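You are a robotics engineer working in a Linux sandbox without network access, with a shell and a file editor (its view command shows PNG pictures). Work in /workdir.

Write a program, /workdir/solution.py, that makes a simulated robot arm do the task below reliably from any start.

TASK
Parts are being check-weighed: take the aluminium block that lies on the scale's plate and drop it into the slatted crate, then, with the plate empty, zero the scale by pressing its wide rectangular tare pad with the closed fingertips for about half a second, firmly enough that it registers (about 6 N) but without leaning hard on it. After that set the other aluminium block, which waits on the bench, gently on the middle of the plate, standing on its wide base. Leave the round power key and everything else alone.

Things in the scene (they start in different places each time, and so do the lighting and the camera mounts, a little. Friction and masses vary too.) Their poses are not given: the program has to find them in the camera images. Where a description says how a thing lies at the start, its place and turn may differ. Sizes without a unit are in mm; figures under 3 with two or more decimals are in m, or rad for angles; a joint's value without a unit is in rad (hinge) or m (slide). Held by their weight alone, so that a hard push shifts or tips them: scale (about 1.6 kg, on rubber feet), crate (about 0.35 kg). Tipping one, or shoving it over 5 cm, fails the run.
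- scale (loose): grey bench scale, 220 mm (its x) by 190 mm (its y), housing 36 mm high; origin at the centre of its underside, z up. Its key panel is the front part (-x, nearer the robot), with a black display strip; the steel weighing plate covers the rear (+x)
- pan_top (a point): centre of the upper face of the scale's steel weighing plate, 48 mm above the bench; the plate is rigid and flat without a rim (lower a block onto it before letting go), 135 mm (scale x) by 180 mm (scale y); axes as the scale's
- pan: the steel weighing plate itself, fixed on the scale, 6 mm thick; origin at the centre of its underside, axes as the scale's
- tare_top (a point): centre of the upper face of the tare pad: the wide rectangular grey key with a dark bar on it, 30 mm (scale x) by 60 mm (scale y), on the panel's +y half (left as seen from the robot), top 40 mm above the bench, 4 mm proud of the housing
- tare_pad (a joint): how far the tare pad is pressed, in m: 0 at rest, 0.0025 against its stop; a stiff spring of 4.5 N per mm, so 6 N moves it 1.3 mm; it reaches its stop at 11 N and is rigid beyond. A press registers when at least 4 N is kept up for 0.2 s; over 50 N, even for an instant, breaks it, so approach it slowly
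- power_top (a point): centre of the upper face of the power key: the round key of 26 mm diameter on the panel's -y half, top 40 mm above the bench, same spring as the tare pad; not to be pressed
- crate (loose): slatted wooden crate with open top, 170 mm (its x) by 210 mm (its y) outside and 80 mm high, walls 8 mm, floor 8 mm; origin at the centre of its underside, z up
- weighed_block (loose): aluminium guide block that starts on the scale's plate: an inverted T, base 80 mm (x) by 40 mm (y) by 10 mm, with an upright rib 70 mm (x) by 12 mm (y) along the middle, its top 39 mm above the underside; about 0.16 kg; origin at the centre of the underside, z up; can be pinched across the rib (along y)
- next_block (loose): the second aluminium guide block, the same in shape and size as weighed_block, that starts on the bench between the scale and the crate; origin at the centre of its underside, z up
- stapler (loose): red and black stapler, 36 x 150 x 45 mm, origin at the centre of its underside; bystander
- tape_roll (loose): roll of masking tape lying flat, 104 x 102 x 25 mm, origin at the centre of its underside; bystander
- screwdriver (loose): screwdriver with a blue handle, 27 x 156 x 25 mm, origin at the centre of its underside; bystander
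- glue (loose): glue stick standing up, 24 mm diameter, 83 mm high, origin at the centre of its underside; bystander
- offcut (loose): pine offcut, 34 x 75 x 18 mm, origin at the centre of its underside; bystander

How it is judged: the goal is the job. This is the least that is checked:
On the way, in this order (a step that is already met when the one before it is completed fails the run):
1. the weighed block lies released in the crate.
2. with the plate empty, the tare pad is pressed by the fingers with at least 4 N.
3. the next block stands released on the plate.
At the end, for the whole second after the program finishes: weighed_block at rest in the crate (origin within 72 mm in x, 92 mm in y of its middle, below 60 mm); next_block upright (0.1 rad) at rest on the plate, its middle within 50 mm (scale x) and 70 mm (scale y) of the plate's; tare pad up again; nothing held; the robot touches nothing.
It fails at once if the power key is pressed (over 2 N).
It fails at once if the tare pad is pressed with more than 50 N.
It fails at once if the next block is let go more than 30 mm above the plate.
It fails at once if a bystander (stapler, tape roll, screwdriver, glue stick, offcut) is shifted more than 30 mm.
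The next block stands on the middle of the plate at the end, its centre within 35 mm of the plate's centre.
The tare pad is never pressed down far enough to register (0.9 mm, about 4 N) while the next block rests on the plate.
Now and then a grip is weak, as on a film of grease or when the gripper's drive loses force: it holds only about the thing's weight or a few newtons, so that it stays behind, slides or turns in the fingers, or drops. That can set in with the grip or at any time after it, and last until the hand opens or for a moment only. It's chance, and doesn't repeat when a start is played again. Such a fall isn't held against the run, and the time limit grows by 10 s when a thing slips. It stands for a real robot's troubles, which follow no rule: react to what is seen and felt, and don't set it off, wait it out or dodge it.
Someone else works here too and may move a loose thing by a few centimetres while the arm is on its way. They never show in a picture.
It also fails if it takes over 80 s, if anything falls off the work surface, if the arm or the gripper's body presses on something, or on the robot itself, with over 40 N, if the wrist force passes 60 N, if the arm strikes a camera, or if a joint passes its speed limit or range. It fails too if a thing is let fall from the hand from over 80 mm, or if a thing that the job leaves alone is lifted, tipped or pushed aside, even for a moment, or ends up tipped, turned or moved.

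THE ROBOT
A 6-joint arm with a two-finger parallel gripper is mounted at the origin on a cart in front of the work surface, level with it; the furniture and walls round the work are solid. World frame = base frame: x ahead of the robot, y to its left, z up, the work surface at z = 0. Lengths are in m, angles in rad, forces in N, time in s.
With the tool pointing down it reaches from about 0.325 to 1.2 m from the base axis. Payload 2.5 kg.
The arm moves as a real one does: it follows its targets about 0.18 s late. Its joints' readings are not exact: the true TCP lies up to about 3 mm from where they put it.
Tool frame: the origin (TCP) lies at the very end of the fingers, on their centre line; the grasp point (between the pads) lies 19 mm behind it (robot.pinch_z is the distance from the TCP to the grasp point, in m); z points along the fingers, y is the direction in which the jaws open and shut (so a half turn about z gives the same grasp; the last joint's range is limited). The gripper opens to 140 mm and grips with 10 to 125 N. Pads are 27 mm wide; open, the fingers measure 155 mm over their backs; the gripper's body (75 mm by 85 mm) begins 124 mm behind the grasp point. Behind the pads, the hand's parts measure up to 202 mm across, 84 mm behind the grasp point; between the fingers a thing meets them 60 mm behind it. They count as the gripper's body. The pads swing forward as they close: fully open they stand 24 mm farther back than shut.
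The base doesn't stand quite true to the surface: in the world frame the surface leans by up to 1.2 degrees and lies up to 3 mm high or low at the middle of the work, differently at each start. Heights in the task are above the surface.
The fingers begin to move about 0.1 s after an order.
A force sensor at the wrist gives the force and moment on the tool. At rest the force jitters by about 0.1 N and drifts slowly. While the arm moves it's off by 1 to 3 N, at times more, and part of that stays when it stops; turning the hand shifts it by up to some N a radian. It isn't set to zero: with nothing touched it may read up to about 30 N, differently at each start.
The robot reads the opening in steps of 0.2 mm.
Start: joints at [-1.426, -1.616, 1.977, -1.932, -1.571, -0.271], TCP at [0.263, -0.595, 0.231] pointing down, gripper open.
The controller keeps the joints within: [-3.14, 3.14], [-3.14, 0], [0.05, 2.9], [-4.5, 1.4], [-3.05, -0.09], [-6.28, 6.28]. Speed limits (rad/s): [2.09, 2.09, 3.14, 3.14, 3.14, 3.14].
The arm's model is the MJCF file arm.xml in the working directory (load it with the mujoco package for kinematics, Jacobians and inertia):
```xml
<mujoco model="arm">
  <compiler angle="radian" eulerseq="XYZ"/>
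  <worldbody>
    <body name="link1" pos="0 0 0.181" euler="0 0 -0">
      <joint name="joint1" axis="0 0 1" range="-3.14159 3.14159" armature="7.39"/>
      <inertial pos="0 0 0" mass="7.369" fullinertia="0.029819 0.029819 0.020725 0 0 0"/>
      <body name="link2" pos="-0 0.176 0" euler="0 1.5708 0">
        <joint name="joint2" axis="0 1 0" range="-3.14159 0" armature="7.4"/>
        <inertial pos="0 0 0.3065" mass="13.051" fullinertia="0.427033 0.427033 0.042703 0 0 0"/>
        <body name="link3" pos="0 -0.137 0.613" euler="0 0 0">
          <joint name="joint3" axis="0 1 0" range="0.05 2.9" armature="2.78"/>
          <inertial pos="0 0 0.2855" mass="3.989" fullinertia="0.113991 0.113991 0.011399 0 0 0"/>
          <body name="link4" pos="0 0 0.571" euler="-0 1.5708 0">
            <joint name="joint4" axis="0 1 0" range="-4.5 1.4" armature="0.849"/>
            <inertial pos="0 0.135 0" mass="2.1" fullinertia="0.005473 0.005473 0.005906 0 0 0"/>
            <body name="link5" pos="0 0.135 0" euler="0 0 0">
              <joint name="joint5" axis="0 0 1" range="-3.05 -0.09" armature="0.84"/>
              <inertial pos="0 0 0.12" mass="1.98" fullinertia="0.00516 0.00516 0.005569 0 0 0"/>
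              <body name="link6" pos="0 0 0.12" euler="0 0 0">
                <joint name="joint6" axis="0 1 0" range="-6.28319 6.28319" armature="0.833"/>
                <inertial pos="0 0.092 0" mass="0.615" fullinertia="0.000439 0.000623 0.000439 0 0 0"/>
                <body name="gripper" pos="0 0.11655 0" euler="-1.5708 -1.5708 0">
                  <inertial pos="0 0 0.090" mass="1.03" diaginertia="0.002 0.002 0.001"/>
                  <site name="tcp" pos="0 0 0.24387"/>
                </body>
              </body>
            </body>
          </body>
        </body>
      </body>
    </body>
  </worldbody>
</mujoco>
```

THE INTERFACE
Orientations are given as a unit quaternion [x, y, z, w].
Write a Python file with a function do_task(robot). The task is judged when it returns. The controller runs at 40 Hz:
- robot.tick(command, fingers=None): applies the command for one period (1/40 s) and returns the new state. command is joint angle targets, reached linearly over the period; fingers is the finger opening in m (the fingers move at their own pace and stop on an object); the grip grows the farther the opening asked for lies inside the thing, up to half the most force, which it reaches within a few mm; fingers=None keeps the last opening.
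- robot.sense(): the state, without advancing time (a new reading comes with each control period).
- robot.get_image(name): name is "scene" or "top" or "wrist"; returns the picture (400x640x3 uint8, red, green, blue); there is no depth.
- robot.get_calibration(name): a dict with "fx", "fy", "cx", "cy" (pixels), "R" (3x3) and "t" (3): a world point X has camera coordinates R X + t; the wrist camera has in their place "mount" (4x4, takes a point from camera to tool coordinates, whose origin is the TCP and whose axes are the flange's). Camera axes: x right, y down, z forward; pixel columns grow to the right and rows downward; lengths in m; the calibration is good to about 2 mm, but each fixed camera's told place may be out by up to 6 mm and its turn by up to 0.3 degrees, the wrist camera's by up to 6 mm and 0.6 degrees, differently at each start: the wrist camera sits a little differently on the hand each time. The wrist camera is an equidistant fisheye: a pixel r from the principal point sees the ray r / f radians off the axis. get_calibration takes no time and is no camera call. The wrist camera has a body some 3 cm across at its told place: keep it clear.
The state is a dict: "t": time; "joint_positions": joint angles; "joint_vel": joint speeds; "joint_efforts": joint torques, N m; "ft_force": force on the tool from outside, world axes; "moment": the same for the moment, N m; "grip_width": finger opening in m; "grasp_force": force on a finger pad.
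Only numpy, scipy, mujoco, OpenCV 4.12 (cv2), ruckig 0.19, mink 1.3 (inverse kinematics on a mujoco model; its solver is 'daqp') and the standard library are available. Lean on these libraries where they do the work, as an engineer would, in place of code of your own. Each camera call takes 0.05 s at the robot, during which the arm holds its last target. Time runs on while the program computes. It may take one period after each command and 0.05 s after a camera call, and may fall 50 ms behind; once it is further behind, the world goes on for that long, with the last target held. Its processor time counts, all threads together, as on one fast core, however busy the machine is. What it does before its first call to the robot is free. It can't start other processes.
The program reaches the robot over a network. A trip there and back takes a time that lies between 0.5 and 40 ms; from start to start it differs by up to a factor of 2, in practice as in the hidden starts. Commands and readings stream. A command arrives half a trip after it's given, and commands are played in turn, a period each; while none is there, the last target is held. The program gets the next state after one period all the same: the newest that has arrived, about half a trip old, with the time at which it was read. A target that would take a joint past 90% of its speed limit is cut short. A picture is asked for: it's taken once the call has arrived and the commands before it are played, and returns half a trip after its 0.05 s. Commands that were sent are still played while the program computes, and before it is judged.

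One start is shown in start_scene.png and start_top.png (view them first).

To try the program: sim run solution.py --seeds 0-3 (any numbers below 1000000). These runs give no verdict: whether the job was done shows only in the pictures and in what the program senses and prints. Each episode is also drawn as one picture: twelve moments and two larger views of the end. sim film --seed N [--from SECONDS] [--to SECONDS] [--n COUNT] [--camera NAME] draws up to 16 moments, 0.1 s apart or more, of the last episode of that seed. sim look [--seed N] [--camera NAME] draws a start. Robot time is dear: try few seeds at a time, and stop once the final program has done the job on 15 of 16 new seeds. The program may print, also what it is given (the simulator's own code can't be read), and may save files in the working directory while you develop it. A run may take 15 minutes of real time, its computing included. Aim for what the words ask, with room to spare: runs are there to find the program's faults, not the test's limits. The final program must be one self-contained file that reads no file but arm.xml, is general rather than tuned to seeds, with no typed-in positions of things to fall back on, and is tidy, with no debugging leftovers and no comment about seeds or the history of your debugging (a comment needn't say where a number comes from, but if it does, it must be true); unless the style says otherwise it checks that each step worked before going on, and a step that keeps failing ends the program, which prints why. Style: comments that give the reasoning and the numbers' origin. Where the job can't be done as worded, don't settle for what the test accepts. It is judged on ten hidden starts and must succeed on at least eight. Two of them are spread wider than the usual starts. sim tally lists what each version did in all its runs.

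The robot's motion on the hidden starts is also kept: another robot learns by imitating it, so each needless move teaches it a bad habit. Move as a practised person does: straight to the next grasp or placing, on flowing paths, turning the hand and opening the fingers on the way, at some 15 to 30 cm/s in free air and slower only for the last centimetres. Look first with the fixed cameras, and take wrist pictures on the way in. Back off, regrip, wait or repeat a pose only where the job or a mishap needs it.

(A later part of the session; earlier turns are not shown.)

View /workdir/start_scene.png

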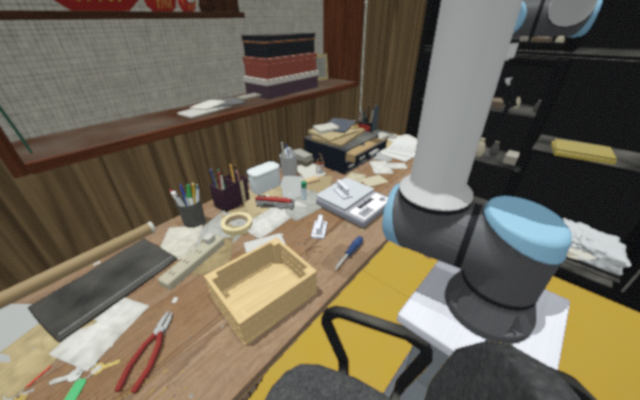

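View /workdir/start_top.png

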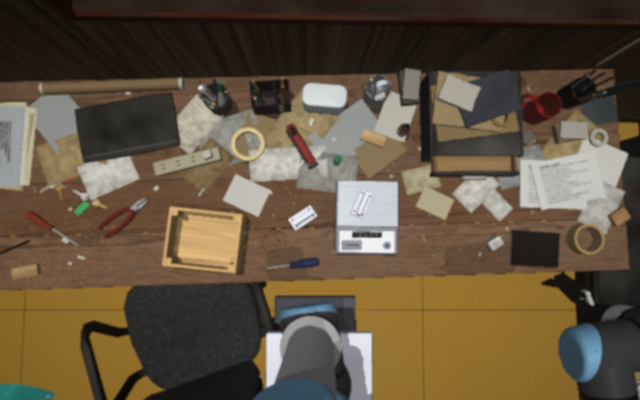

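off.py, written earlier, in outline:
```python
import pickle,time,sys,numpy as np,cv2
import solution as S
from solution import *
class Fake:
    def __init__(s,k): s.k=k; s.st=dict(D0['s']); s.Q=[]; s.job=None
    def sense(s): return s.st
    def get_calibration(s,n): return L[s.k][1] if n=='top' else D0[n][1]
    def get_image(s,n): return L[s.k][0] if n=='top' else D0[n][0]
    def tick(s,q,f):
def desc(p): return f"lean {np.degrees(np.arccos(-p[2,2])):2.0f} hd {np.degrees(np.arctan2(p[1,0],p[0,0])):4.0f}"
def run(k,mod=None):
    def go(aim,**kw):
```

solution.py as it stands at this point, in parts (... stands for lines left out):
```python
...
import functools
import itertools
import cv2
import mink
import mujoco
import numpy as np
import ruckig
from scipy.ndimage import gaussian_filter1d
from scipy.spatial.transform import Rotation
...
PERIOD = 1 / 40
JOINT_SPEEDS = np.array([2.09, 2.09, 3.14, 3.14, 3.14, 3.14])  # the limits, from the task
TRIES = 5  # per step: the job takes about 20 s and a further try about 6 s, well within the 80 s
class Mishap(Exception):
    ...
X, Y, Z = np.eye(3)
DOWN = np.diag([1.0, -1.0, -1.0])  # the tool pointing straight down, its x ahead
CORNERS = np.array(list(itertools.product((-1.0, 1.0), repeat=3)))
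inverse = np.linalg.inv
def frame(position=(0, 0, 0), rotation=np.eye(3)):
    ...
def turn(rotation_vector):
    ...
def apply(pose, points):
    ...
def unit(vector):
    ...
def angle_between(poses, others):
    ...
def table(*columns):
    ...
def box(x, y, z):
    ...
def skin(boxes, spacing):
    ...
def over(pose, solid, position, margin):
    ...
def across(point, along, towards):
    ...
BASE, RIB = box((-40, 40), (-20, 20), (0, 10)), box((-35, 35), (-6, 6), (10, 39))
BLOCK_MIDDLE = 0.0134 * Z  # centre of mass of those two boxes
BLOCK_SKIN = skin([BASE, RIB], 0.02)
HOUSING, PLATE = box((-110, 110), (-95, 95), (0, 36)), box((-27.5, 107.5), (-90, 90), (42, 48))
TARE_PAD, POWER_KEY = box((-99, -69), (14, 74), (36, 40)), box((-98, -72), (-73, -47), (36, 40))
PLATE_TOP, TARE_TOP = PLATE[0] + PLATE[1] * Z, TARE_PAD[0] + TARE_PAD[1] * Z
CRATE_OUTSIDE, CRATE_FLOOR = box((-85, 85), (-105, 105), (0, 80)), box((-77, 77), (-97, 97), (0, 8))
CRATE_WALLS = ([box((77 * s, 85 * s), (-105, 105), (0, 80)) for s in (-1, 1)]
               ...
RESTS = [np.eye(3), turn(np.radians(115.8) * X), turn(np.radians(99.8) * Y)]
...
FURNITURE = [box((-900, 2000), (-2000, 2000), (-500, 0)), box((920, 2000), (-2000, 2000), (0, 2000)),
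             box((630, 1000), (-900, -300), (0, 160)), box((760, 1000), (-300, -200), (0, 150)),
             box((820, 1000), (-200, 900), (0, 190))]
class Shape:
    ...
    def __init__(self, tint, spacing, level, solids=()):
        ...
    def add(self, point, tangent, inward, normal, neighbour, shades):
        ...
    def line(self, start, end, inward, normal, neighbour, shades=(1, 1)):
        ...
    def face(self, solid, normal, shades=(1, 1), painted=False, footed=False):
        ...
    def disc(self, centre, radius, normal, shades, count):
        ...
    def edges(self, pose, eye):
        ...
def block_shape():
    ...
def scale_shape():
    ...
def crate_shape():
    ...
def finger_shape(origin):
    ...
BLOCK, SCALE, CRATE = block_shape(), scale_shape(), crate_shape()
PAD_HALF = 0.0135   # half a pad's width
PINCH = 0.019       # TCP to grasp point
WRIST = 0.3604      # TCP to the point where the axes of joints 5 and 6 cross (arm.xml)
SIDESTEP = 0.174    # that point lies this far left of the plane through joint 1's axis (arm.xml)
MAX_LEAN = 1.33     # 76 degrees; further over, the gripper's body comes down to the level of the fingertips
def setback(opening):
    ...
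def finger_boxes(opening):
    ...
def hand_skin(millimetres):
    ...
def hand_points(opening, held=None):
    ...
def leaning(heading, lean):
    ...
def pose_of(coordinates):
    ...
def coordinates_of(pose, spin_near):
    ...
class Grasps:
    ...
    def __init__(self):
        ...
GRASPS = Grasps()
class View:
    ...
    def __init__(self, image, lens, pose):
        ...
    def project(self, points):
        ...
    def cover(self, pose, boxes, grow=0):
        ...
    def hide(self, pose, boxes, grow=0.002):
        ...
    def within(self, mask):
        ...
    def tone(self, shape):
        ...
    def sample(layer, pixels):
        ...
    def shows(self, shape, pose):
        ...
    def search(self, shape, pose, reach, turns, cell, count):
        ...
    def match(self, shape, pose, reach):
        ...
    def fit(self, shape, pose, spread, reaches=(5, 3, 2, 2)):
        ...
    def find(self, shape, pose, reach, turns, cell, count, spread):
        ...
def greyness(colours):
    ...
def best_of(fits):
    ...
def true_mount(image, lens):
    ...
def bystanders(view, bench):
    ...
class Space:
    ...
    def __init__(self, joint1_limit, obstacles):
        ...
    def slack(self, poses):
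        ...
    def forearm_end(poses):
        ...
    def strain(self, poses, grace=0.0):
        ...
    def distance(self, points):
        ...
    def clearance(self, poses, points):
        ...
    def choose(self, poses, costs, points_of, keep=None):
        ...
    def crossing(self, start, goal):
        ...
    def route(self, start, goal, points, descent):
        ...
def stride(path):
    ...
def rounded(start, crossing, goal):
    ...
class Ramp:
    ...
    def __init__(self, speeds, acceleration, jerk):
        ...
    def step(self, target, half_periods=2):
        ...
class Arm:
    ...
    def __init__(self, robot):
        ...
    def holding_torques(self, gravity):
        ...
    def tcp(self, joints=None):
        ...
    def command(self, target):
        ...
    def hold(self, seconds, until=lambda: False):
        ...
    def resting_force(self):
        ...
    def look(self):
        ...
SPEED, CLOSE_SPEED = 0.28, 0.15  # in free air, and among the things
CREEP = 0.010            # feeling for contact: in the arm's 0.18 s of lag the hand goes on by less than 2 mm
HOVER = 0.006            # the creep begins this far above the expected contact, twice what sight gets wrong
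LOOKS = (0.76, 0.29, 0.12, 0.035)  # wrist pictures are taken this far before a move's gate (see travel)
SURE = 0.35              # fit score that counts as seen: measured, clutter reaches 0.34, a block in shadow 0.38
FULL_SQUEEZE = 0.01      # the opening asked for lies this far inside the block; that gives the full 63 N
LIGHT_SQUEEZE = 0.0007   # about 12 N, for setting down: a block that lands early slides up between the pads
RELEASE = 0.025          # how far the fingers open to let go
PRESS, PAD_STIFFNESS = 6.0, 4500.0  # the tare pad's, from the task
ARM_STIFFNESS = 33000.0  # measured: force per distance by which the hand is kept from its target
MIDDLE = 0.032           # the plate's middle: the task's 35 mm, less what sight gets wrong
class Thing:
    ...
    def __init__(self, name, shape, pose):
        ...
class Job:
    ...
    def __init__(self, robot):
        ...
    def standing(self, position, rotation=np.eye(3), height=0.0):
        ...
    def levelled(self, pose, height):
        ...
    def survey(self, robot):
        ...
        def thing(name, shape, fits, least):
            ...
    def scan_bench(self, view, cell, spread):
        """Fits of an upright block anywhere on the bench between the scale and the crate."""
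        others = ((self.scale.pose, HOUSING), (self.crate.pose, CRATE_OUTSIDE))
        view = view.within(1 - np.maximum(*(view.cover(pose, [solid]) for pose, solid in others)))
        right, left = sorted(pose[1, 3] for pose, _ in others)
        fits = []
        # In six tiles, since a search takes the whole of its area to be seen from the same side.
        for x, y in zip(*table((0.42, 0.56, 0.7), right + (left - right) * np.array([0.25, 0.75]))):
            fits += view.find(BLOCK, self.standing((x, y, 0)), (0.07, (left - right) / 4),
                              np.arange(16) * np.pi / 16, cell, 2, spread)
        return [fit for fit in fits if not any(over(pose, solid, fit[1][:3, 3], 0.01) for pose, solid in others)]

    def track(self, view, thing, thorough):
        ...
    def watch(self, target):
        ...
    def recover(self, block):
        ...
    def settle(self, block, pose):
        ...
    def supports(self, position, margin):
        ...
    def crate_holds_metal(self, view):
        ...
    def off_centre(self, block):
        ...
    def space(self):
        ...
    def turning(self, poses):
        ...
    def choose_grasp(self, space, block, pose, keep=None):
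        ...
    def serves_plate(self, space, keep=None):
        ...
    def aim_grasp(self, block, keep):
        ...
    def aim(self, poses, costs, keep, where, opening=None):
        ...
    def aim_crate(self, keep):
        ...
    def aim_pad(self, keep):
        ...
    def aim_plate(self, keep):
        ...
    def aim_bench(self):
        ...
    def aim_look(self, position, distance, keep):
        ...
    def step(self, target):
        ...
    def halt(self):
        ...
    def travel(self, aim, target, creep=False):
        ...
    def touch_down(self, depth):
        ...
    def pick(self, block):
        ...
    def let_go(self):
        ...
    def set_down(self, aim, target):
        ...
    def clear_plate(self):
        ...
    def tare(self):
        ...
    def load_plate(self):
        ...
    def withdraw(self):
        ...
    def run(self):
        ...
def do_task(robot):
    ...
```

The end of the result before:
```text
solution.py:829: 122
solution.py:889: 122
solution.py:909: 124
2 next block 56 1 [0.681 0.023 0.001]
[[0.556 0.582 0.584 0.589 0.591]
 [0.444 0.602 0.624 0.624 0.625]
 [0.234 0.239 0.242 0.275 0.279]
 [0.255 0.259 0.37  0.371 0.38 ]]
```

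```bash
cd /workdir && python3 - <<'E'
from off import *
import v9
for M in (S,v9):
    j=M.Job(Fake(2)); im,c=L[2]; v=M.View(im,c,inverse(frame(c['t'],c['R'])))
    f=sorted(j.scan_bench(v,.0025,(0.02, 0.02, 1e-4, 1e-4, 1e-4, 0.2)),key=lambda x:-x[0])[:4]
    print([(round(a,2),p[:2,3],round(np.degrees(np.arctan2(p[1,0],p[0,0])))) for a,p in f])
u=v.project(np.array([.65,.05,0])).astype(int); cv2.imwrite('m.png',cv2.resize(im[u[1]-40:u[1]+40,u[0]-60:u[0]+60,::-1],None,fx=6,fy=6,interpolation=cv2.INTER_CUBIC))
E
sed -n '829p;889p;909p' solution.py
```

View /workdir/m.png

```text
[(np.float64(0.26), array([0.681, 0.023]), 59), (np.float64(0.26), array([0.624, 0.063]), 62), (np.float64(0.24), array([0.631, 0.056]), 6), (np.float64(0.2), array([0.672, 0.014]), 72)]
[(np.float64(0.41), array([0.642, 0.062]), 58), (np.float64(0.28), array([0.621, 0.06 ]), 58), (np.float64(0.26), array([0.681, 0.023]), 59), (np.float64(0.19), array([ 0.65, -0.  ]), 170)]
        stayed = thing.seen_at > 0 and np.linalg.norm((found - pose)[:3, 3]) < 0.006 and angle_between(found, pose) < 0.06
        return [0.0] + [solid[0][2] + solid[1][2] for thing, solid in solids if over(thing.pose, solid, position, margin)]
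        obstacles += [(self.scale.pose, solid, 0.004) for solid in (HOUSING, PLATE)] + [(self.scale.pose, POWER_KEY, 0.012)]
```

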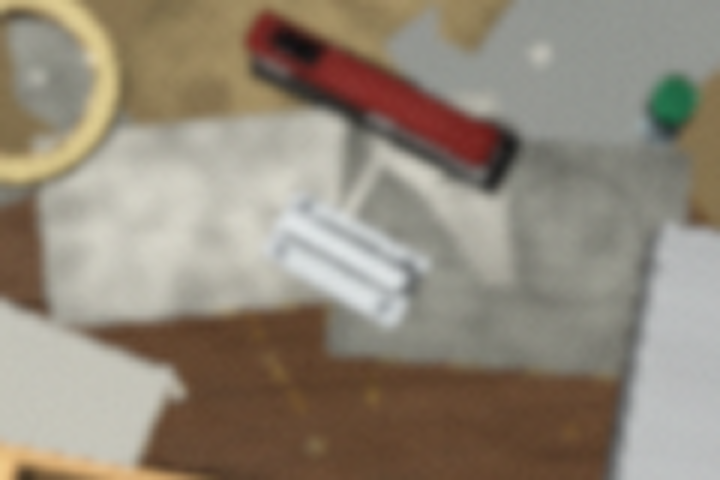

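```bash
cd /workdir && python3 - <<'E'
s=open('solution.py').read()
def rep(a,b,n=1):
    global s
    assert s.count(a)==n,(a,s.count(a))
    s=s.replace(a,b)
rep("np.arange(16) * np.pi / 16, cell, 2, spread)","np.arange(16) * np.pi / 16, cell, 5, spread)")
rep('''        stayed = thing.seen_at > 0 and np.linalg.norm((found - pose)[:3, 3]) < 0.006 and angle_between(found, pose) < 0.06
''','''        shifted = np.linalg.norm((found - pose)[:3, 3])
        stayed = thing.seen_at > 0 and shifted < 0.006 and angle_between(found, pose) < 0.06
''')
rep('''        return [0.0] + [solid[0][2] + solid[1][2] for thing, solid in solids if over(thing.pose, solid, position, margin)]
''','''        return [0.0] + [sum(solid)[2] for thing, solid in solids if over(thing.pose, solid, position, margin)]
''')
rep('''for solid in (HOUSING, PLATE)] + [(self.scale.pose, POWER_KEY, 0.012)]
''','''for solid in (HOUSING, PLATE)]
        obstacles += [(self.scale.pose, POWER_KEY, 0.012)]
''')
open('solution.py','w').write(s)
E
python3 - <<'E'
from off import *
import v9
T=[]
for k in range(48):
    t=time.process_time(); j=Job(Fake(k)); T.append(time.process_time()-t); o=v9.Job(Fake(k))
    for a,c in zip((j.scale,j.crate,j.weighed,j.next),(o.scale,o.crate,o.weighed,o.next)):
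        d=np.linalg.norm((a.pose-c.pose)[:3,3]); an=np.degrees(np.arccos(min(1,abs(a.pose[:3,0]@c.pose[:3,0]))))
        if d>.004 or an>6: print(k,a.name,round(d*1000),round(an),a.pose[:3,3])
print(np.mean(T))
E
python3 off.py | grep -c "" ; python3 off.py | grep "FAIL\|PARK"; sed -n '735,1260p' solution.py
```

```text
2 next block 56 1 [0.681 0.023 0.001]
0.5601893219583333
48
2 0.60 t=8.0 [w12 sk  0 lean  1 hd  -41 sl 214] crate lean 18 hd   60 tip 18 z 12 pad lean  0 hd   45 FAIL no grasp on the next block is within reach q1 -0.045 v 0.27 ms [13. 23.]
14 0.48 t=10.5 [w12 sk  0 lean 40 hd  100 sl  31] crate lean 36 hd  100 tip  4 z 12 pad lean 37 hd   95 FAIL no grasp on the next block is within reach q1 -0.057 v 0.25 ms [ 9. 15.]
39 0.68 t=17.8 [w12 sk-20 lean 55 hd  110 sl   6] crate lean 48 hd  100 tip  7 z 12 pad lean 58 hd   95 [w12 sk  0 lean 10 hd   26 sl  22] PARK lean 10 hd   60 tilt1 [w12 sk 20 lean 46 hd   80 sl 224] plate lean 46 hd   80 off  6 q1 -0.004 v 0.60 ms [68. 44.]
MIDDLE = 0.032           # the plate's middle: the task's 35 mm, less what sight gets wrong


class Thing:
    """A loose thing's latest known pose, or None while it is held."""

    def __init__(self, name, shape, pose):
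        self.name, self.shape, self.pose = name, shape, pose
        self.height = 0.0       # of what it stands on, or None if it may lie anyhow
        self.seen_at = -np.inf  # when the wrist camera last saw it
        self.lost = False       # it isn't at pose, but should be somewhere near


class Job:
    """What is known of the things, and the three steps."""

    def __init__(self, robot):
        self.arm = Arm(robot)
        # The bench is square to gravity. Until the wrist camera has seen the scale, it is taken to have its
        # nominal height at the middle of the work, 0.55 m ahead.
        up = self.arm.up
        self.bench = frame(0.55 * up[0] * Z, turn(np.cross(Z, up)))
        self.load, self.held, self.width = None, None, 0.0  # the block in the hand, its pose there, the jaws' gap
        self.taken_from = None  # the pose in which it lay
        self.unfelt = 0         # periods for which the pads have felt nothing
        self.cleared = False    # the weighed block has been seen to have fallen into the crate
        self.survey(robot)

    # ---- knowing where things are

    def standing(self, position, rotation=np.eye(3), height=0.0):
        """The pose of a thing that is turned so, and stands this high over the bench at position's x and y."""
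        x, y, _ = apply(inverse(self.bench), position)
        return self.bench @ frame((x, y, height), rotation)

    def levelled(self, pose, height):
        return self.standing(pose[:3, 3], turn(np.arctan2(pose[1, 0], pose[0, 0]) * Z), height)

    def survey(self, robot):
        """Find everything in the top picture, to about 15 mm."""
        lens = robot.get_calibration("top")
        view = View(robot.get_image("top"), lens, inverse(frame(lens["t"], lens["R"])))
        flat = (0.02, 0.02, 1e-4, 1e-4, 1e-4, 0.2)
        middle, half_turn = self.standing(0.58 * X), np.arange(-np.pi / 2, np.pi / 2, 0.1)

        def thing(name, shape, fits, least):
            score, pose = best_of(fits)
            if score < least:
                raise Mishap(f"the {name} isn't in the top picture")
            return Thing(name, shape, pose)

        # The search covers the bench's depth and the whole width that the hand can reach.
        self.scale = thing("scale", SCALE, view.find(SCALE, middle, (0.24, 0.5), half_turn[6:-6], 0.006, 2, flat), 0.3)
        self.crate = thing("crate", CRATE, view.find(CRATE, middle, (0.24, 0.5), half_turn, 0.006, 2, flat), 0.25)
        # Blocks are a mere 27 pixels long here: any best guess will do until the wrist camera has looked.
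        plate = view.within(cv2.erode(view.cover(self.scale.pose, [PLATE]), np.ones((5, 5))))
        fits = plate.find(BLOCK, self.scale.pose @ frame(PLATE_TOP), (0.05, 0.07), half_turn[::2], 0.002, 4, flat)
        self.weighed = thing("weighed block", BLOCK, fits, 0)
        self.weighed.height = PLATE_TOP[2]
        self.next = thing("next block", BLOCK, self.scan_bench(view, 0.0025, flat), 0)
        self.bystanders = bystanders(view, self.bench)

    def scan_bench(self, view, cell, spread):
        """Fits of an upright block anywhere on the bench between the scale and the crate."""
        others = ((self.scale.pose, HOUSING), (self.crate.pose, CRATE_OUTSIDE))
        view = view.within(1 - np.maximum(*(view.cover(pose, [solid]) for pose, solid in others)))
        right, left = sorted(pose[1, 3] for pose, _ in others)
        fits = []
        # In six tiles, since a search takes the whole of its area to be seen from the same side.
        for x, y in zip(*table((0.42, 0.56, 0.7), right + (left - right) * np.array([0.25, 0.75]))):
            fits += view.find(BLOCK, self.standing((x, y, 0)), (0.07, (left - right) / 4),
                              np.arange(16) * np.pi / 16, cell, 5, spread)
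        return [fit for fit in fits if not any(over(pose, solid, fit[1][:3, 3], 0.01) for pose, solid in others)]

    def track(self, view, thing, thorough):
        """Update a thing's pose from a wrist picture. If thorough, even a middling fit leads to a search."""
        shape, pose = thing.shape, thing.pose
        if thing.height is not None:
            pose = self.levelled(pose, thing.height)
        in_sight = view.shows(shape, pose)
        if in_sight < (0.25 if shape is SCALE else 0.4):
            return
        # The scale is large enough to show its height, and so the bench's. The blocks' heights follow.
        spread = (0.01, 0.01, 0.001 if shape is BLOCK else 0.003, 0.002, 0.002, 0.2)
        fits = [view.fit(shape, pose, spread)]
        if fits[0][0] < (0.6 if thorough else 0.5):  # it may have been moved by a few centimetres
            if shape is BLOCK:
                fits += view.find(shape, pose, 0.05, np.arange(-9, 9) * np.pi / 18, 0.002, 2, spread)
            else:
                fits += view.find(shape, pose, 0.06, np.arange(-4, 5) * 0.08, 0.004, 1, spread)
        if best_of(fits)[0] < SURE and thing is self.next and thing.seen_at < 0:
            fits += self.scan_bench(view, 0.002, spread)
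        score, found = best_of(fits)
        # A sighting that repeats the last one needs less proof, and adds nothing if it is only a glimpse.
        shifted = np.linalg.norm((found - pose)[:3, 3])
        stayed = thing.seen_at > 0 and shifted < 0.006 and angle_between(found, pose) < 0.06
        if score >= (SURE - 0.07 if stayed else SURE if shape is BLOCK else SURE + 0.1):
            thing.seen_at = self.arm.state["t"]
            if in_sight > 0.5 or not stayed:
                thing.pose = found
                if shape is SCALE:
                    self.bench = self.bench @ frame(apply(inverse(self.bench), found[:3, 3]) * Z)

    def watch(self, target):
        """Take a wrist picture and bring the target and its surroundings up to date."""
        view, tcp = self.arm.look()
        if self.load:
            view.hide(tcp @ self.held, [BASE, RIB])
        for thing in (self.scale, self.crate, self.weighed, self.next):
            near = thing.pose is not None and not thing.lost and np.linalg.norm(thing.pose[:3, 3] - tcp[:3, 3]) < 0.35
            if near and (thing is target or thing is not self.weighed):
                self.track(view, thing, thing is target)

    def recover(self, block):
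        """Find a block that isn't where it should be, however it has come to lie."""
        self.arm.opening = max(self.arm.opening, 0.06)  # so that the fingers hide little
        self.arm.hold(0.3)                              # time for it to come to rest
        for distance in (None, 0.1, 0.17):
            if distance:
                self.travel(functools.partial(self.aim_look, block.pose[:3, 3], distance), None)
                self.arm.hold(0.2)
            view, _ = self.arm.look()
            if block is self.weighed and self.crate_holds_metal(view):
                block.lost, self.cleared = False, True
                return
            view.hide((self.next if block is self.weighed else self.weighed).pose, [BASE, RIB])
            spread, fits = (0.01, 0.01, 0.003, 0.1, 0.1, 0.2), []
            for rest in RESTS:
                # An upright block repeats after half a turn, and is the likelier: its weight is in its base.
                turns, doubt = (18, 0) if rest is RESTS[0] else (36, 0.04)
                for height in self.supports(block.pose[:3, 3], 0.08):
                    guess = self.standing(block.pose[:3, 3], rest, height - (BLOCK_SKIN @ rest[2]).min())
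                    found = view.find(BLOCK, guess, 0.1, np.arange(turns) * np.pi / 18, 0.002, 3, spread)
                    fits += [(score - doubt, pose) for score, pose in found]
                if best_of(fits)[0] > 0.55:
                    break
            if best_of(fits)[0] < SURE and block is self.next:
                fits += self.scan_bench(view, 0.002, spread)
            score, pose = best_of(fits)
            if score >= (SURE if distance else SURE + 0.1):  # a better view is to be had, if in doubt
                block.lost, block.seen_at = False, self.arm.state["t"]
                self.settle(block, pose)
                return
        raise Mishap(f"the {block.name} is nowhere to be seen")

    def settle(self, block, pose):
        """Note a block's pose. If it is upright on a known surface, that gives its height better than sight."""
        on_bench = inverse(self.bench) @ pose
        surface = min(self.supports(pose[:3, 3], 0), key=lambda height: abs(height - on_bench[2, 3]))
        upright = on_bench[2, 2] > 0.99 and abs(surface - on_bench[2, 3]) < 0.008
        block.pose, block.height = (self.levelled(pose, surface), surface) if upright else (pose, None)

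    def supports(self, position, margin):
        """The heights of the surfaces at a place, or within margin of it."""
        solids = ((self.crate, CRATE_FLOOR), (self.scale, HOUSING), (self.scale, PLATE))
        return [0.0] + [sum(solid)[2] for thing, solid in solids if over(thing.pose, solid, position, margin)]

    def crate_holds_metal(self, view):
        """Grey amid the pine shows that the block is in the crate, whichever way it has fallen."""
        inside = view.cover(self.crate.pose, [box((-72, 72), (-92, 92), (8, 40))])
        mouth = view.cover(self.crate.pose, [box((-72, 72), (-92, 92), (80, 80))])
        colours = view.image[(inside & mouth & view.free) > 0]
        # The fingers are grey too, but darker. The whole block covers some 4000 pixels from this close.
        return ((greyness(colours) > 0.85) & (colours[:, 2] > 60)).sum() > 400

    def off_centre(self, block):
        """How far a block stands from the plate's middle; infinite unless it is upright on the plate."""
        on_plate = inverse(self.scale.pose @ frame(PLATE_TOP)) @ block.pose
        return np.linalg.norm(on_plate[:2, 3]) if on_plate[2, 2] > 0.99 and abs(on_plate[2, 3]) < 0.008 else np.inf

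    # ---- choosing hand poses

    def space(self):
        # Margins: 4 mm from what the fingertips must come close to, more from what they never need near.
        obstacles = [(self.bench, solid, 0.004) for solid in FURNITURE]
        obstacles += [(self.scale.pose, solid, 0.004) for solid in (HOUSING, PLATE)]
        obstacles += [(self.scale.pose, POWER_KEY, 0.012)]
        obstacles += [(self.crate.pose, wall, 0.01) for wall in CRATE_WALLS] + [(self.crate.pose, CRATE_FLOOR, 0.004)]
        obstacles += [(pose, solid, 0.012) for pose, solid in self.bystanders]
        obstacles += [(block.pose, solid, 0.004) for block in (self.weighed, self.next)
                      if block.pose is not None and not block.lost for solid in (BASE, RIB)]
        return Space(self.arm.joint1_limit, obstacles)

    def turning(self, poses):
        """The cost of turning the hand from how it is held now; less on a long way, where it takes no time."""
        way = np.linalg.norm(poses[:, :3, 3] - self.arm.target[:3], axis=1)
        return 0.14 * angle_between(poses, pose_of(self.arm.target)) / np.maximum(way, 0.3)

    def choose_grasp(self, space, block, pose, keep=None):
        """Index into GRASPS for the block lying at pose, with its next stop in mind."""
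        poses, tilted = pose @ GRASPS.pose, pose[2, 2] < 0.99
        costs = GRASPS.cost + self.turning(poses)
        costs[(GRASPS.skew != 0) & tilted] = np.inf  # only a block that stands flat will swivel
        needed = apply(self.scale.pose, PLATE_TOP) @ space.left - SIDESTEP  # the reach that leaning must add there
        if needed > 0 or (block is self.weighed and self.crate.pose[:3, 3] @ space.left > SIDESTEP):
            # The hand will soon lean left with the camera on top, so it had best head that way already.
            costs += 0.3 * np.arccos(np.clip(unit(poses[:, :3, 0] * (1, 1, 0)) @ space.left, -1, 1))
        if block is self.next:
            # The block must land level, so the hand has to take it with the lean it needs at the plate.
            # Any other grasp is a last resort, as it means setting the block down and taking it again.
            costs += np.where(self.serves_plate(space, keep), 15 * np.maximum(needed + 0.02 - GRASPS.reach, 0), 6)
            costs += 3 * np.maximum(abs(GRASPS.pitch) - MAX_LEAN, 0)  # so that a toppled one can be righted
        # At a tilted block the fingertips may meet the bench, so they are checked as far as they will swing.
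        swing = (setback(GRASPS.opening) - setback(GRASPS.width)) * tilted
        return space.choose(poses, costs, lambda k: hand_points(GRASPS.opening[k]) + swing[k] * Z, keep)

    def serves_plate(self, space, keep=None):
        """Which grasps can stand the block within 20 mm of the plate's middle (23 mm, if already chosen)."""
        needed = apply(self.scale.pose, PLATE_TOP) @ space.left - SIDESTEP
        short = 0.02 + 0.003 * (np.arange(len(GRASPS.reach)) == keep)
        return (GRASPS.reach > needed - short) & (abs(GRASPS.pitch) < MAX_LEAN)

    def aim_grasp(self, block, keep):
        k = self.choose_grasp(self.space(), block, block.pose, keep)
        if k is None:
            block.lost = block.seen_at < 0  # then the top picture may be to blame
            raise Mishap(f"no grasp on the {block.name} is within reach")
        return k, block.pose @ GRASPS.pose[k], GRASPS.opening[k]

    def aim(self, poses, costs, keep, where, opening=None):
        """The best of these poses, for fingers at this opening or else holding a block and letting it go."""
        points = hand_points(self.width + RELEASE if opening is None else opening, self.held)
        k = self.space().choose(poses, costs + self.turning(poses), lambda _: points, keep)
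        if k is None:
            raise Mishap(f"{where} is out of reach")
        return k, poses[k], self.width - LIGHT_SQUEEZE if opening is None else opening

    def aim_crate(self, keep):
        """Let go low, near the crate's middle, with the block as level as the hand's reach allows."""
        heading, lean, short, fall = table(np.arange(18) * np.pi / 9, np.radians(np.arange(0, 61, 6)),
                                           (0, 0.02, 0.035, 0.05), (0.012, 0.025, 0.04))
< truncated lines 238-253 >
... short[:, None] * Y)
        poses = frame(touch + PAD_HALF * hand[:, :, 0] * (lean > 0)[:, None], hand)
        away = hand[:, :, 0] @ unit(TARE_TOP * (1, 1, 0))  # with the camera off the scale, the hand hides it
        return self.aim(poses, 25 * short + 0.3 * away * (lean == 0), keep, "the tare pad", 0.0)

    def aim_plate(self, keep):
        """The block level over the plate's middle, if need be up to 26 mm short of it."""
        heading, short = table(np.arange(72) * np.pi / 36, (0, 0.006, 0.012, 0.017, 0.022, 0.026))
        spots = frame(apply(self.scale.pose, PLATE_TOP + HOVER * Z) - short[:, None] * self.space().left,
                      self.bench[:3, :3] @ turn(heading[:, None] * Z))
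        return self.aim(spots @ inverse(self.held), 25 * short, keep, "the plate's middle")

    def aim_bench(self):
        """A place on the bench from which the held block can be taken again with a grasp that serves the plate.

        This is also how a toppled block is righted. It needn't be turned all the way: let go at up to
        45 degrees it settles on its base, as it tips over only beyond atan(20 / 13.4), or 56 degrees.
        """
        space, lay = self.space(), self.taken_from
        between = (self.scale.pose[:3, 3] + self.crate.pose[:3, 3]) / 2
        places = [lay[:3, 3]] + [between + shift for shift in (0 * X, 0.05 * Y, -0.05 * Y, 0.06 * X, -0.06 * X)]
        tilts = [np.eye(3)]
        if lay[2, 2] < 0.9:  # or laid down as it lay, but where it is easier to get at
            tilts += [turn(np.radians(angle) * axis) for axis in (X, Y) for angle in (-45, -30, 30, 45)] + [lay[:3, :3]]
        spots = np.array([self.standing(place, turn(heading * Z) @ tilt, HOVER - (BLOCK_SKIN @ tilt[2]).min())
                          for tilt in tilts for heading in np.arange(12) * np.pi / 6 for place in places])
        poses = spots @ inverse(self.held)
        costs = 4 * np.linalg.norm(spots[:, :3, 3] - lay[:3, 3], axis=1) + 3 * (1 - spots[:, 2, 2])
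        costs += 1 - abs(spots[:, :3, 0] @ space.left)  # a rib that points left suits a leaning hand best
        for _ in range(25):
            choice = self.aim(poses, costs, None, "a free place on the bench")
            spot = spots[choice[0]]
            parked = self.levelled(spot, 0) if spot[2, 2] > 0.6 else frame(-HOVER * Z) @ spot
            k = self.choose_grasp(space, self.next, parked)
            # That grasp mustn't cut into any margin, or the next picture might rule it out.
            if k is not None and self.serves_plate(space)[k]:
                if space.clearance(parked @ GRASPS.pose[k], hand_points(GRASPS.opening[k])) > -0.002:
                    return choice
            costs[choice[0]] = np.inf
        raise Mishap("no place on the bench allows a grasp that reaches the plate")

    def aim_look(self, position, distance, keep):
        """The hand pointing at a place from this far away."""
        hand = leaning(*table(np.arange(12) * np.pi / 6, np.radians(np.arange(0, 61, 10))))
        poses = frame(position - distance * hand[:, :, 2], hand)
        return self.aim(poses, 0, keep, "a place to look from", self.arm.opening)

    # ---- acting

    def step(self, target):
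        """One period of motion, with a feel for the load."""
        arm = self.arm
        arm.command(target)
        # However weak the grip, the pads feel something as long as the block is between them.
        self.unfelt = self.unfelt + 1 if arm.state["grasp_force"] < 0.05 else 0
        if self.load and (arm.state["grip_width"] < self.width - 0.007 or self.unfelt > 2):
            self.halt()
            block = self.let_go()
            block.pose, block.lost = self.levelled(block.pose, self.supports(block.pose[:3, 3], 0)[-1]), True
            raise Mishap(f"the {block.name} slipped out of the fingers")

    def halt(self):
        """On the way down, take back the lead that the target has on the arm, and 8 mm more to brake it."""
        arm = self.arm
        if arm.velocity[2] < 0 or arm.target[2] < arm.tcp()[2, 3]:
            arm.command(coordinates_of(frame(0.008 * Z) @ arm.tcp(), arm.target[5]))

    def travel(self, aim, target, creep=False):
        """Go where aim says, and return its last choice. aim(earlier choice) gives (choice, pose, opening).

        If there is a target it is watched on the way, and the goal follows it. With creep the move ends
        at creeping speed instead of at rest.
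        """
        arm = self.arm
        # This far before the goal, fingers and load are still above the target's top, wherever it has been
        # moved: the rib rises 24 mm above the fingertips' goal, and the crate's rim 60 mm above the load's.
        gate = 0.085 if target is self.crate else 0.04
        choice, pose, opening = aim(None)
        while True:
            goal = coordinates_of(pose, arm.target[5])
            points = hand_points(max(arm.opening, opening), self.held)
            distances, path = self.space().route(arm.target, goal, points, gate + 0.025)
            length = distances[-1]
            looks = [ahead for ahead in LOOKS[:-1] if gate + ahead < length - 0.09] + [LOOKS[-1]]
            pictures = [gate + ahead for ahead in looks] if target else []
            along, correction = Ramp([SPEED], 2.5, 20), Ramp([0.12] * 3 + [0.4, 0.4, 0.8], 5, 40)
            along.input.current_velocity = [np.clip(arm.velocity @ unit((path[1] - path[0])[:3]), 0, SPEED)]
            along.input.target_velocity = [CREEP * creep]
            shift, hurry, blind, extra_pictures = np.zeros(6), 0, False, 2
            while True:
                gone, left = along.position[0], length - along.position[0]
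                # A picture holds the target for three periods. Six periods at one and a half times the
                # pace, around it, make that up, and the arm's own lag evens out the rest.
                if hurry == 0 and pictures and left <= pictures[0]:
                    hurry = 6
                if hurry == 3:
                    pictures.pop(0)
                    believed = target.pose
                    self.watch(target)
                    blind = not pictures and arm.state["t"] - target.seen_at > 0.8
                    if blind and extra_pictures:  # the view improves as the arm catches up at the gate
                        pictures, extra_pictures = [np.inf], extra_pictures - 1
                    elif blind and target.shape is BLOCK:
                        target.lost = True  # going down on a guess could land a finger on the rib
                        raise Mishap(f"the {target.name} isn't seen where it should be")
                    choice, pose, opening = aim(choice if angle_between(target.pose, believed) < 0.5 else None)
                    shift = coordinates_of(pose, goal[5]) - goal
                    if np.linalg.norm(shift[:3]) > 0.045 or abs(shift[3:]).max() > 0.3:
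                        break  # too far from the planned arc to trust its clearance: plan anew
                # The fingers change once clear of what they have left; a grip is eased only at the very end.
                if (left < 0.015) if self.load else (gone > min(0.09, length - 0.06)):
                    arm.opening = opening
                # The hand waits at the gate for a sight of the target, and for a large correction to be made.
                astray = np.linalg.norm((shift - correction.position) * (1, 1, 1, 0.04, 0.04, 0.04)) > 0.008
                waiting = astray or bool(blind and pictures)
                along.input.max_velocity = [SPEED if left > gate + 0.07 else CLOSE_SPEED]
                along.step([length - gate * waiting], 3 if hurry else 2)
                correction.step(shift)
                hurry = max(hurry - 1, 0)
                self.step(correction.position + [np.interp(along.position[0], distances, column) for column in path.T])
                # 15 N is five times the sensor's error in motion. Contact at either end is no bump.
                bumped = np.linalg.norm(arm.forces[-1] - arm.resting_force()) > 15
                if bumped and gone > 0.08 and not (creep and left < 0.01):
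                    self.halt()
                    raise Mishap("the hand ran into something")
                if along.done and not waiting and not hurry and (creep or correction.done):
                    return choice

    def touch_down(self, depth):
        """Creep down until something pushes back; returns the force sensor's zero from just before."""
        arm, start = self.arm, self.arm.target[2]
        while start - arm.target[2] < depth:
            self.step(arm.target - CREEP * PERIOD * np.eye(6)[2])
            zero = arm.resting_force()
            height = arm.tcp()[2, 3]
            # Until the arm has caught up and stopped braking, the sensor is out by up to 3 N. A load that
            # touches so early hangs askew, and is allowed the force to push itself level.
            if (arm.forces[-1] - zero)[2] > (1.5 if height < start else 12 if self.load else 3):
                arm.target[2] = height + 0.0003  # the target ran ahead by the arm's lag
                return zero
        raise Mishap("nothing was felt where the surface should be")

    def pick(self, block):
        """Go to a block and grip it; the move that follows lifts it."""
        arm = self.arm
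        k = self.travel(functools.partial(self.aim_grasp, block), block)
        width, ceiling = GRASPS.width[k], arm.target[2] + 0.002
        for _ in range(2):
            arm.opening = width - FULL_SQUEEZE
            for _ in range(round(0.7 / PERIOD)):
                if arm.state["grasp_force"] > 25 and arm.state["grip_width"] < width + 0.002:
                    break
                # The closing pads swing forward and would press the block onto its support. So the hand
                # starts to rise when they are 25 mm, or 0.1 s, from touching it.
                if arm.state["grip_width"] < width + 0.025:
                    arm.target[2] = min(arm.target[2] + 0.0005, ceiling)
                arm.command(arm.target)
            gap, force = arm.state["grip_width"], arm.state["grasp_force"]
            fits = -0.006 < gap - width < 0.003  # at full force the pads give by 3 to 5 mm
            if force > 10 and fits:
                self.load, self.held, self.width = block, GRASPS.held[k], width
                self.taken_from, block.pose = block.pose, None
                return
            arm.opening = GRASPS.opening[k]
            arm.hold(0.3)
            if not fits:  # a merely weak grip is worth a second squeeze on the spot
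                break
        raise Mishap(f"a poor grip on the {block.name}: {1000 * gap:.0f} mm, {force:.0f} N")

    def let_go(self):
        """Open the fingers by 25 mm; returns the block, noted where the hand had it."""
        arm, block = self.arm, self.load
        self.settle(block, arm.tcp() @ self.held)
        self.load, self.held = None, None
        arm.opening = self.width + RELEASE
        arm.hold(0.5, until=lambda: arm.state["grip_width"] > self.width + 0.015)
        return block

    def set_down(self, aim, target):
        """Carry the load to where aim says, and let go only once it is felt to stand."""
        self.travel(aim, target, creep=True)
        self.touch_down(HOVER + 0.015)
        self.let_go()

    # ---- the steps. Each takes up from wherever a mishap has left things.

    def clear_plate(self):
        block = self.weighed
        if block.lost:
            self.recover(block)
        if self.cleared:
            return
        if not self.load:
            self.pick(block)
        self.travel(self.aim_crate, self.crate)
        self.let_go()
        if not self.crate_holds_metal(self.arm.look()[0]):
            block.lost = True
            raise Mishap("the weighed block isn't to be seen in the crate")

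    def tare(self):
        arm = self.arm
        self.travel(self.aim_pad, self.scale, creep=True)
        zero = self.touch_down(HOVER + 0.008)
        pressed, first_height, first_force = 0.0, arm.tcp()[2, 3], (arm.forces[-1] - zero)[2]
        for _ in range(round(2 / PERIOD)):
            force = (arm.forces[-1] - zero)[2]
            pressed = pressed + PERIOD if force > 4.8 else 0.0  # 4 N register; the rest is for the zero's error
            if pressed >= 0.37:  # the force's rise and fall add 0.2 s above 4 N
                if first_height - arm.tcp()[2, 3] < 0.5 * (force - first_force) / PAD_STIFFNESS:
                    raise Mishap("what was pressed didn't give way like the tare pad")
                return
            # Aim at the depth at which the pad's spring gives the wanted force, plus what the arm yields.
            target = arm.target.copy()
            target[2] = arm.tcp()[2, 3] + (force - PRESS) / PAD_STIFFNESS - PRESS / ARM_STIFFNESS
            arm.command(target)
        raise Mishap("the press on the tare pad didn't hold")

    def load_plate(self):
        block = self.next
        if block.lost:
            self.recover(block)
        if not self.load:
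            if self.off_centre(block) < MIDDLE:
                return self.withdraw()
            self.pick(block)
        try:
            self.aim_plate(None)
        except Mishap:  # not as it is held now
            choice = self.aim_bench()
            self.set_down(lambda _: choice, None)
            block.lost = block.height is None  # let go tilted, it has yet to be seen at rest
            raise Mishap("the next block was set down for a grasp that reaches the plate") from None
        self.set_down(self.aim_plate, self.scale)
        released_at = self.arm.state["t"]
        self.withdraw()
        self.watch(block)
        block.lost = block.seen_at < released_at
        if block.lost or self.off_centre(block) > MIDDLE:
            raise Mishap("the next block isn't seen upright on the plate's middle")

    def withdraw(self):
        """Back off by 7 cm along the line of approach, and come to rest."""
        start, ramp = self.arm.target.copy(), Ramp([0.2], 3.5, 28)
        away = np.r_[unit(Z - pose_of(start)[:3, 2]), 0, 0, 0]
        while not ramp.done:
            ramp.step([0.07])
            self.arm.command(start + ramp.position[0] * away)

    def run(self):
        steps = {"clearing the plate": self.clear_plate, "taring": self.tare, "loading the plate": self.load_plate}
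        for name, step in steps.items():
            for _ in range(TRIES):
                try:
                    step()
                    break
                except Mishap as mishap:
                    print(f"{name}, at {self.arm.state['t']:.1f} s: {mishap}")
            else:
                raise Mishap(f"{name} failed {TRIES} times")


def do_task(robot):
    try:
        job = Job(robot)
        job.run()
        print(f"done: the next block stands {1000 * job.off_centre(job.next):.0f} mm from the plate's middle")
    except Mishap as mishap:
        print(f"gave up: {mishap}")
```

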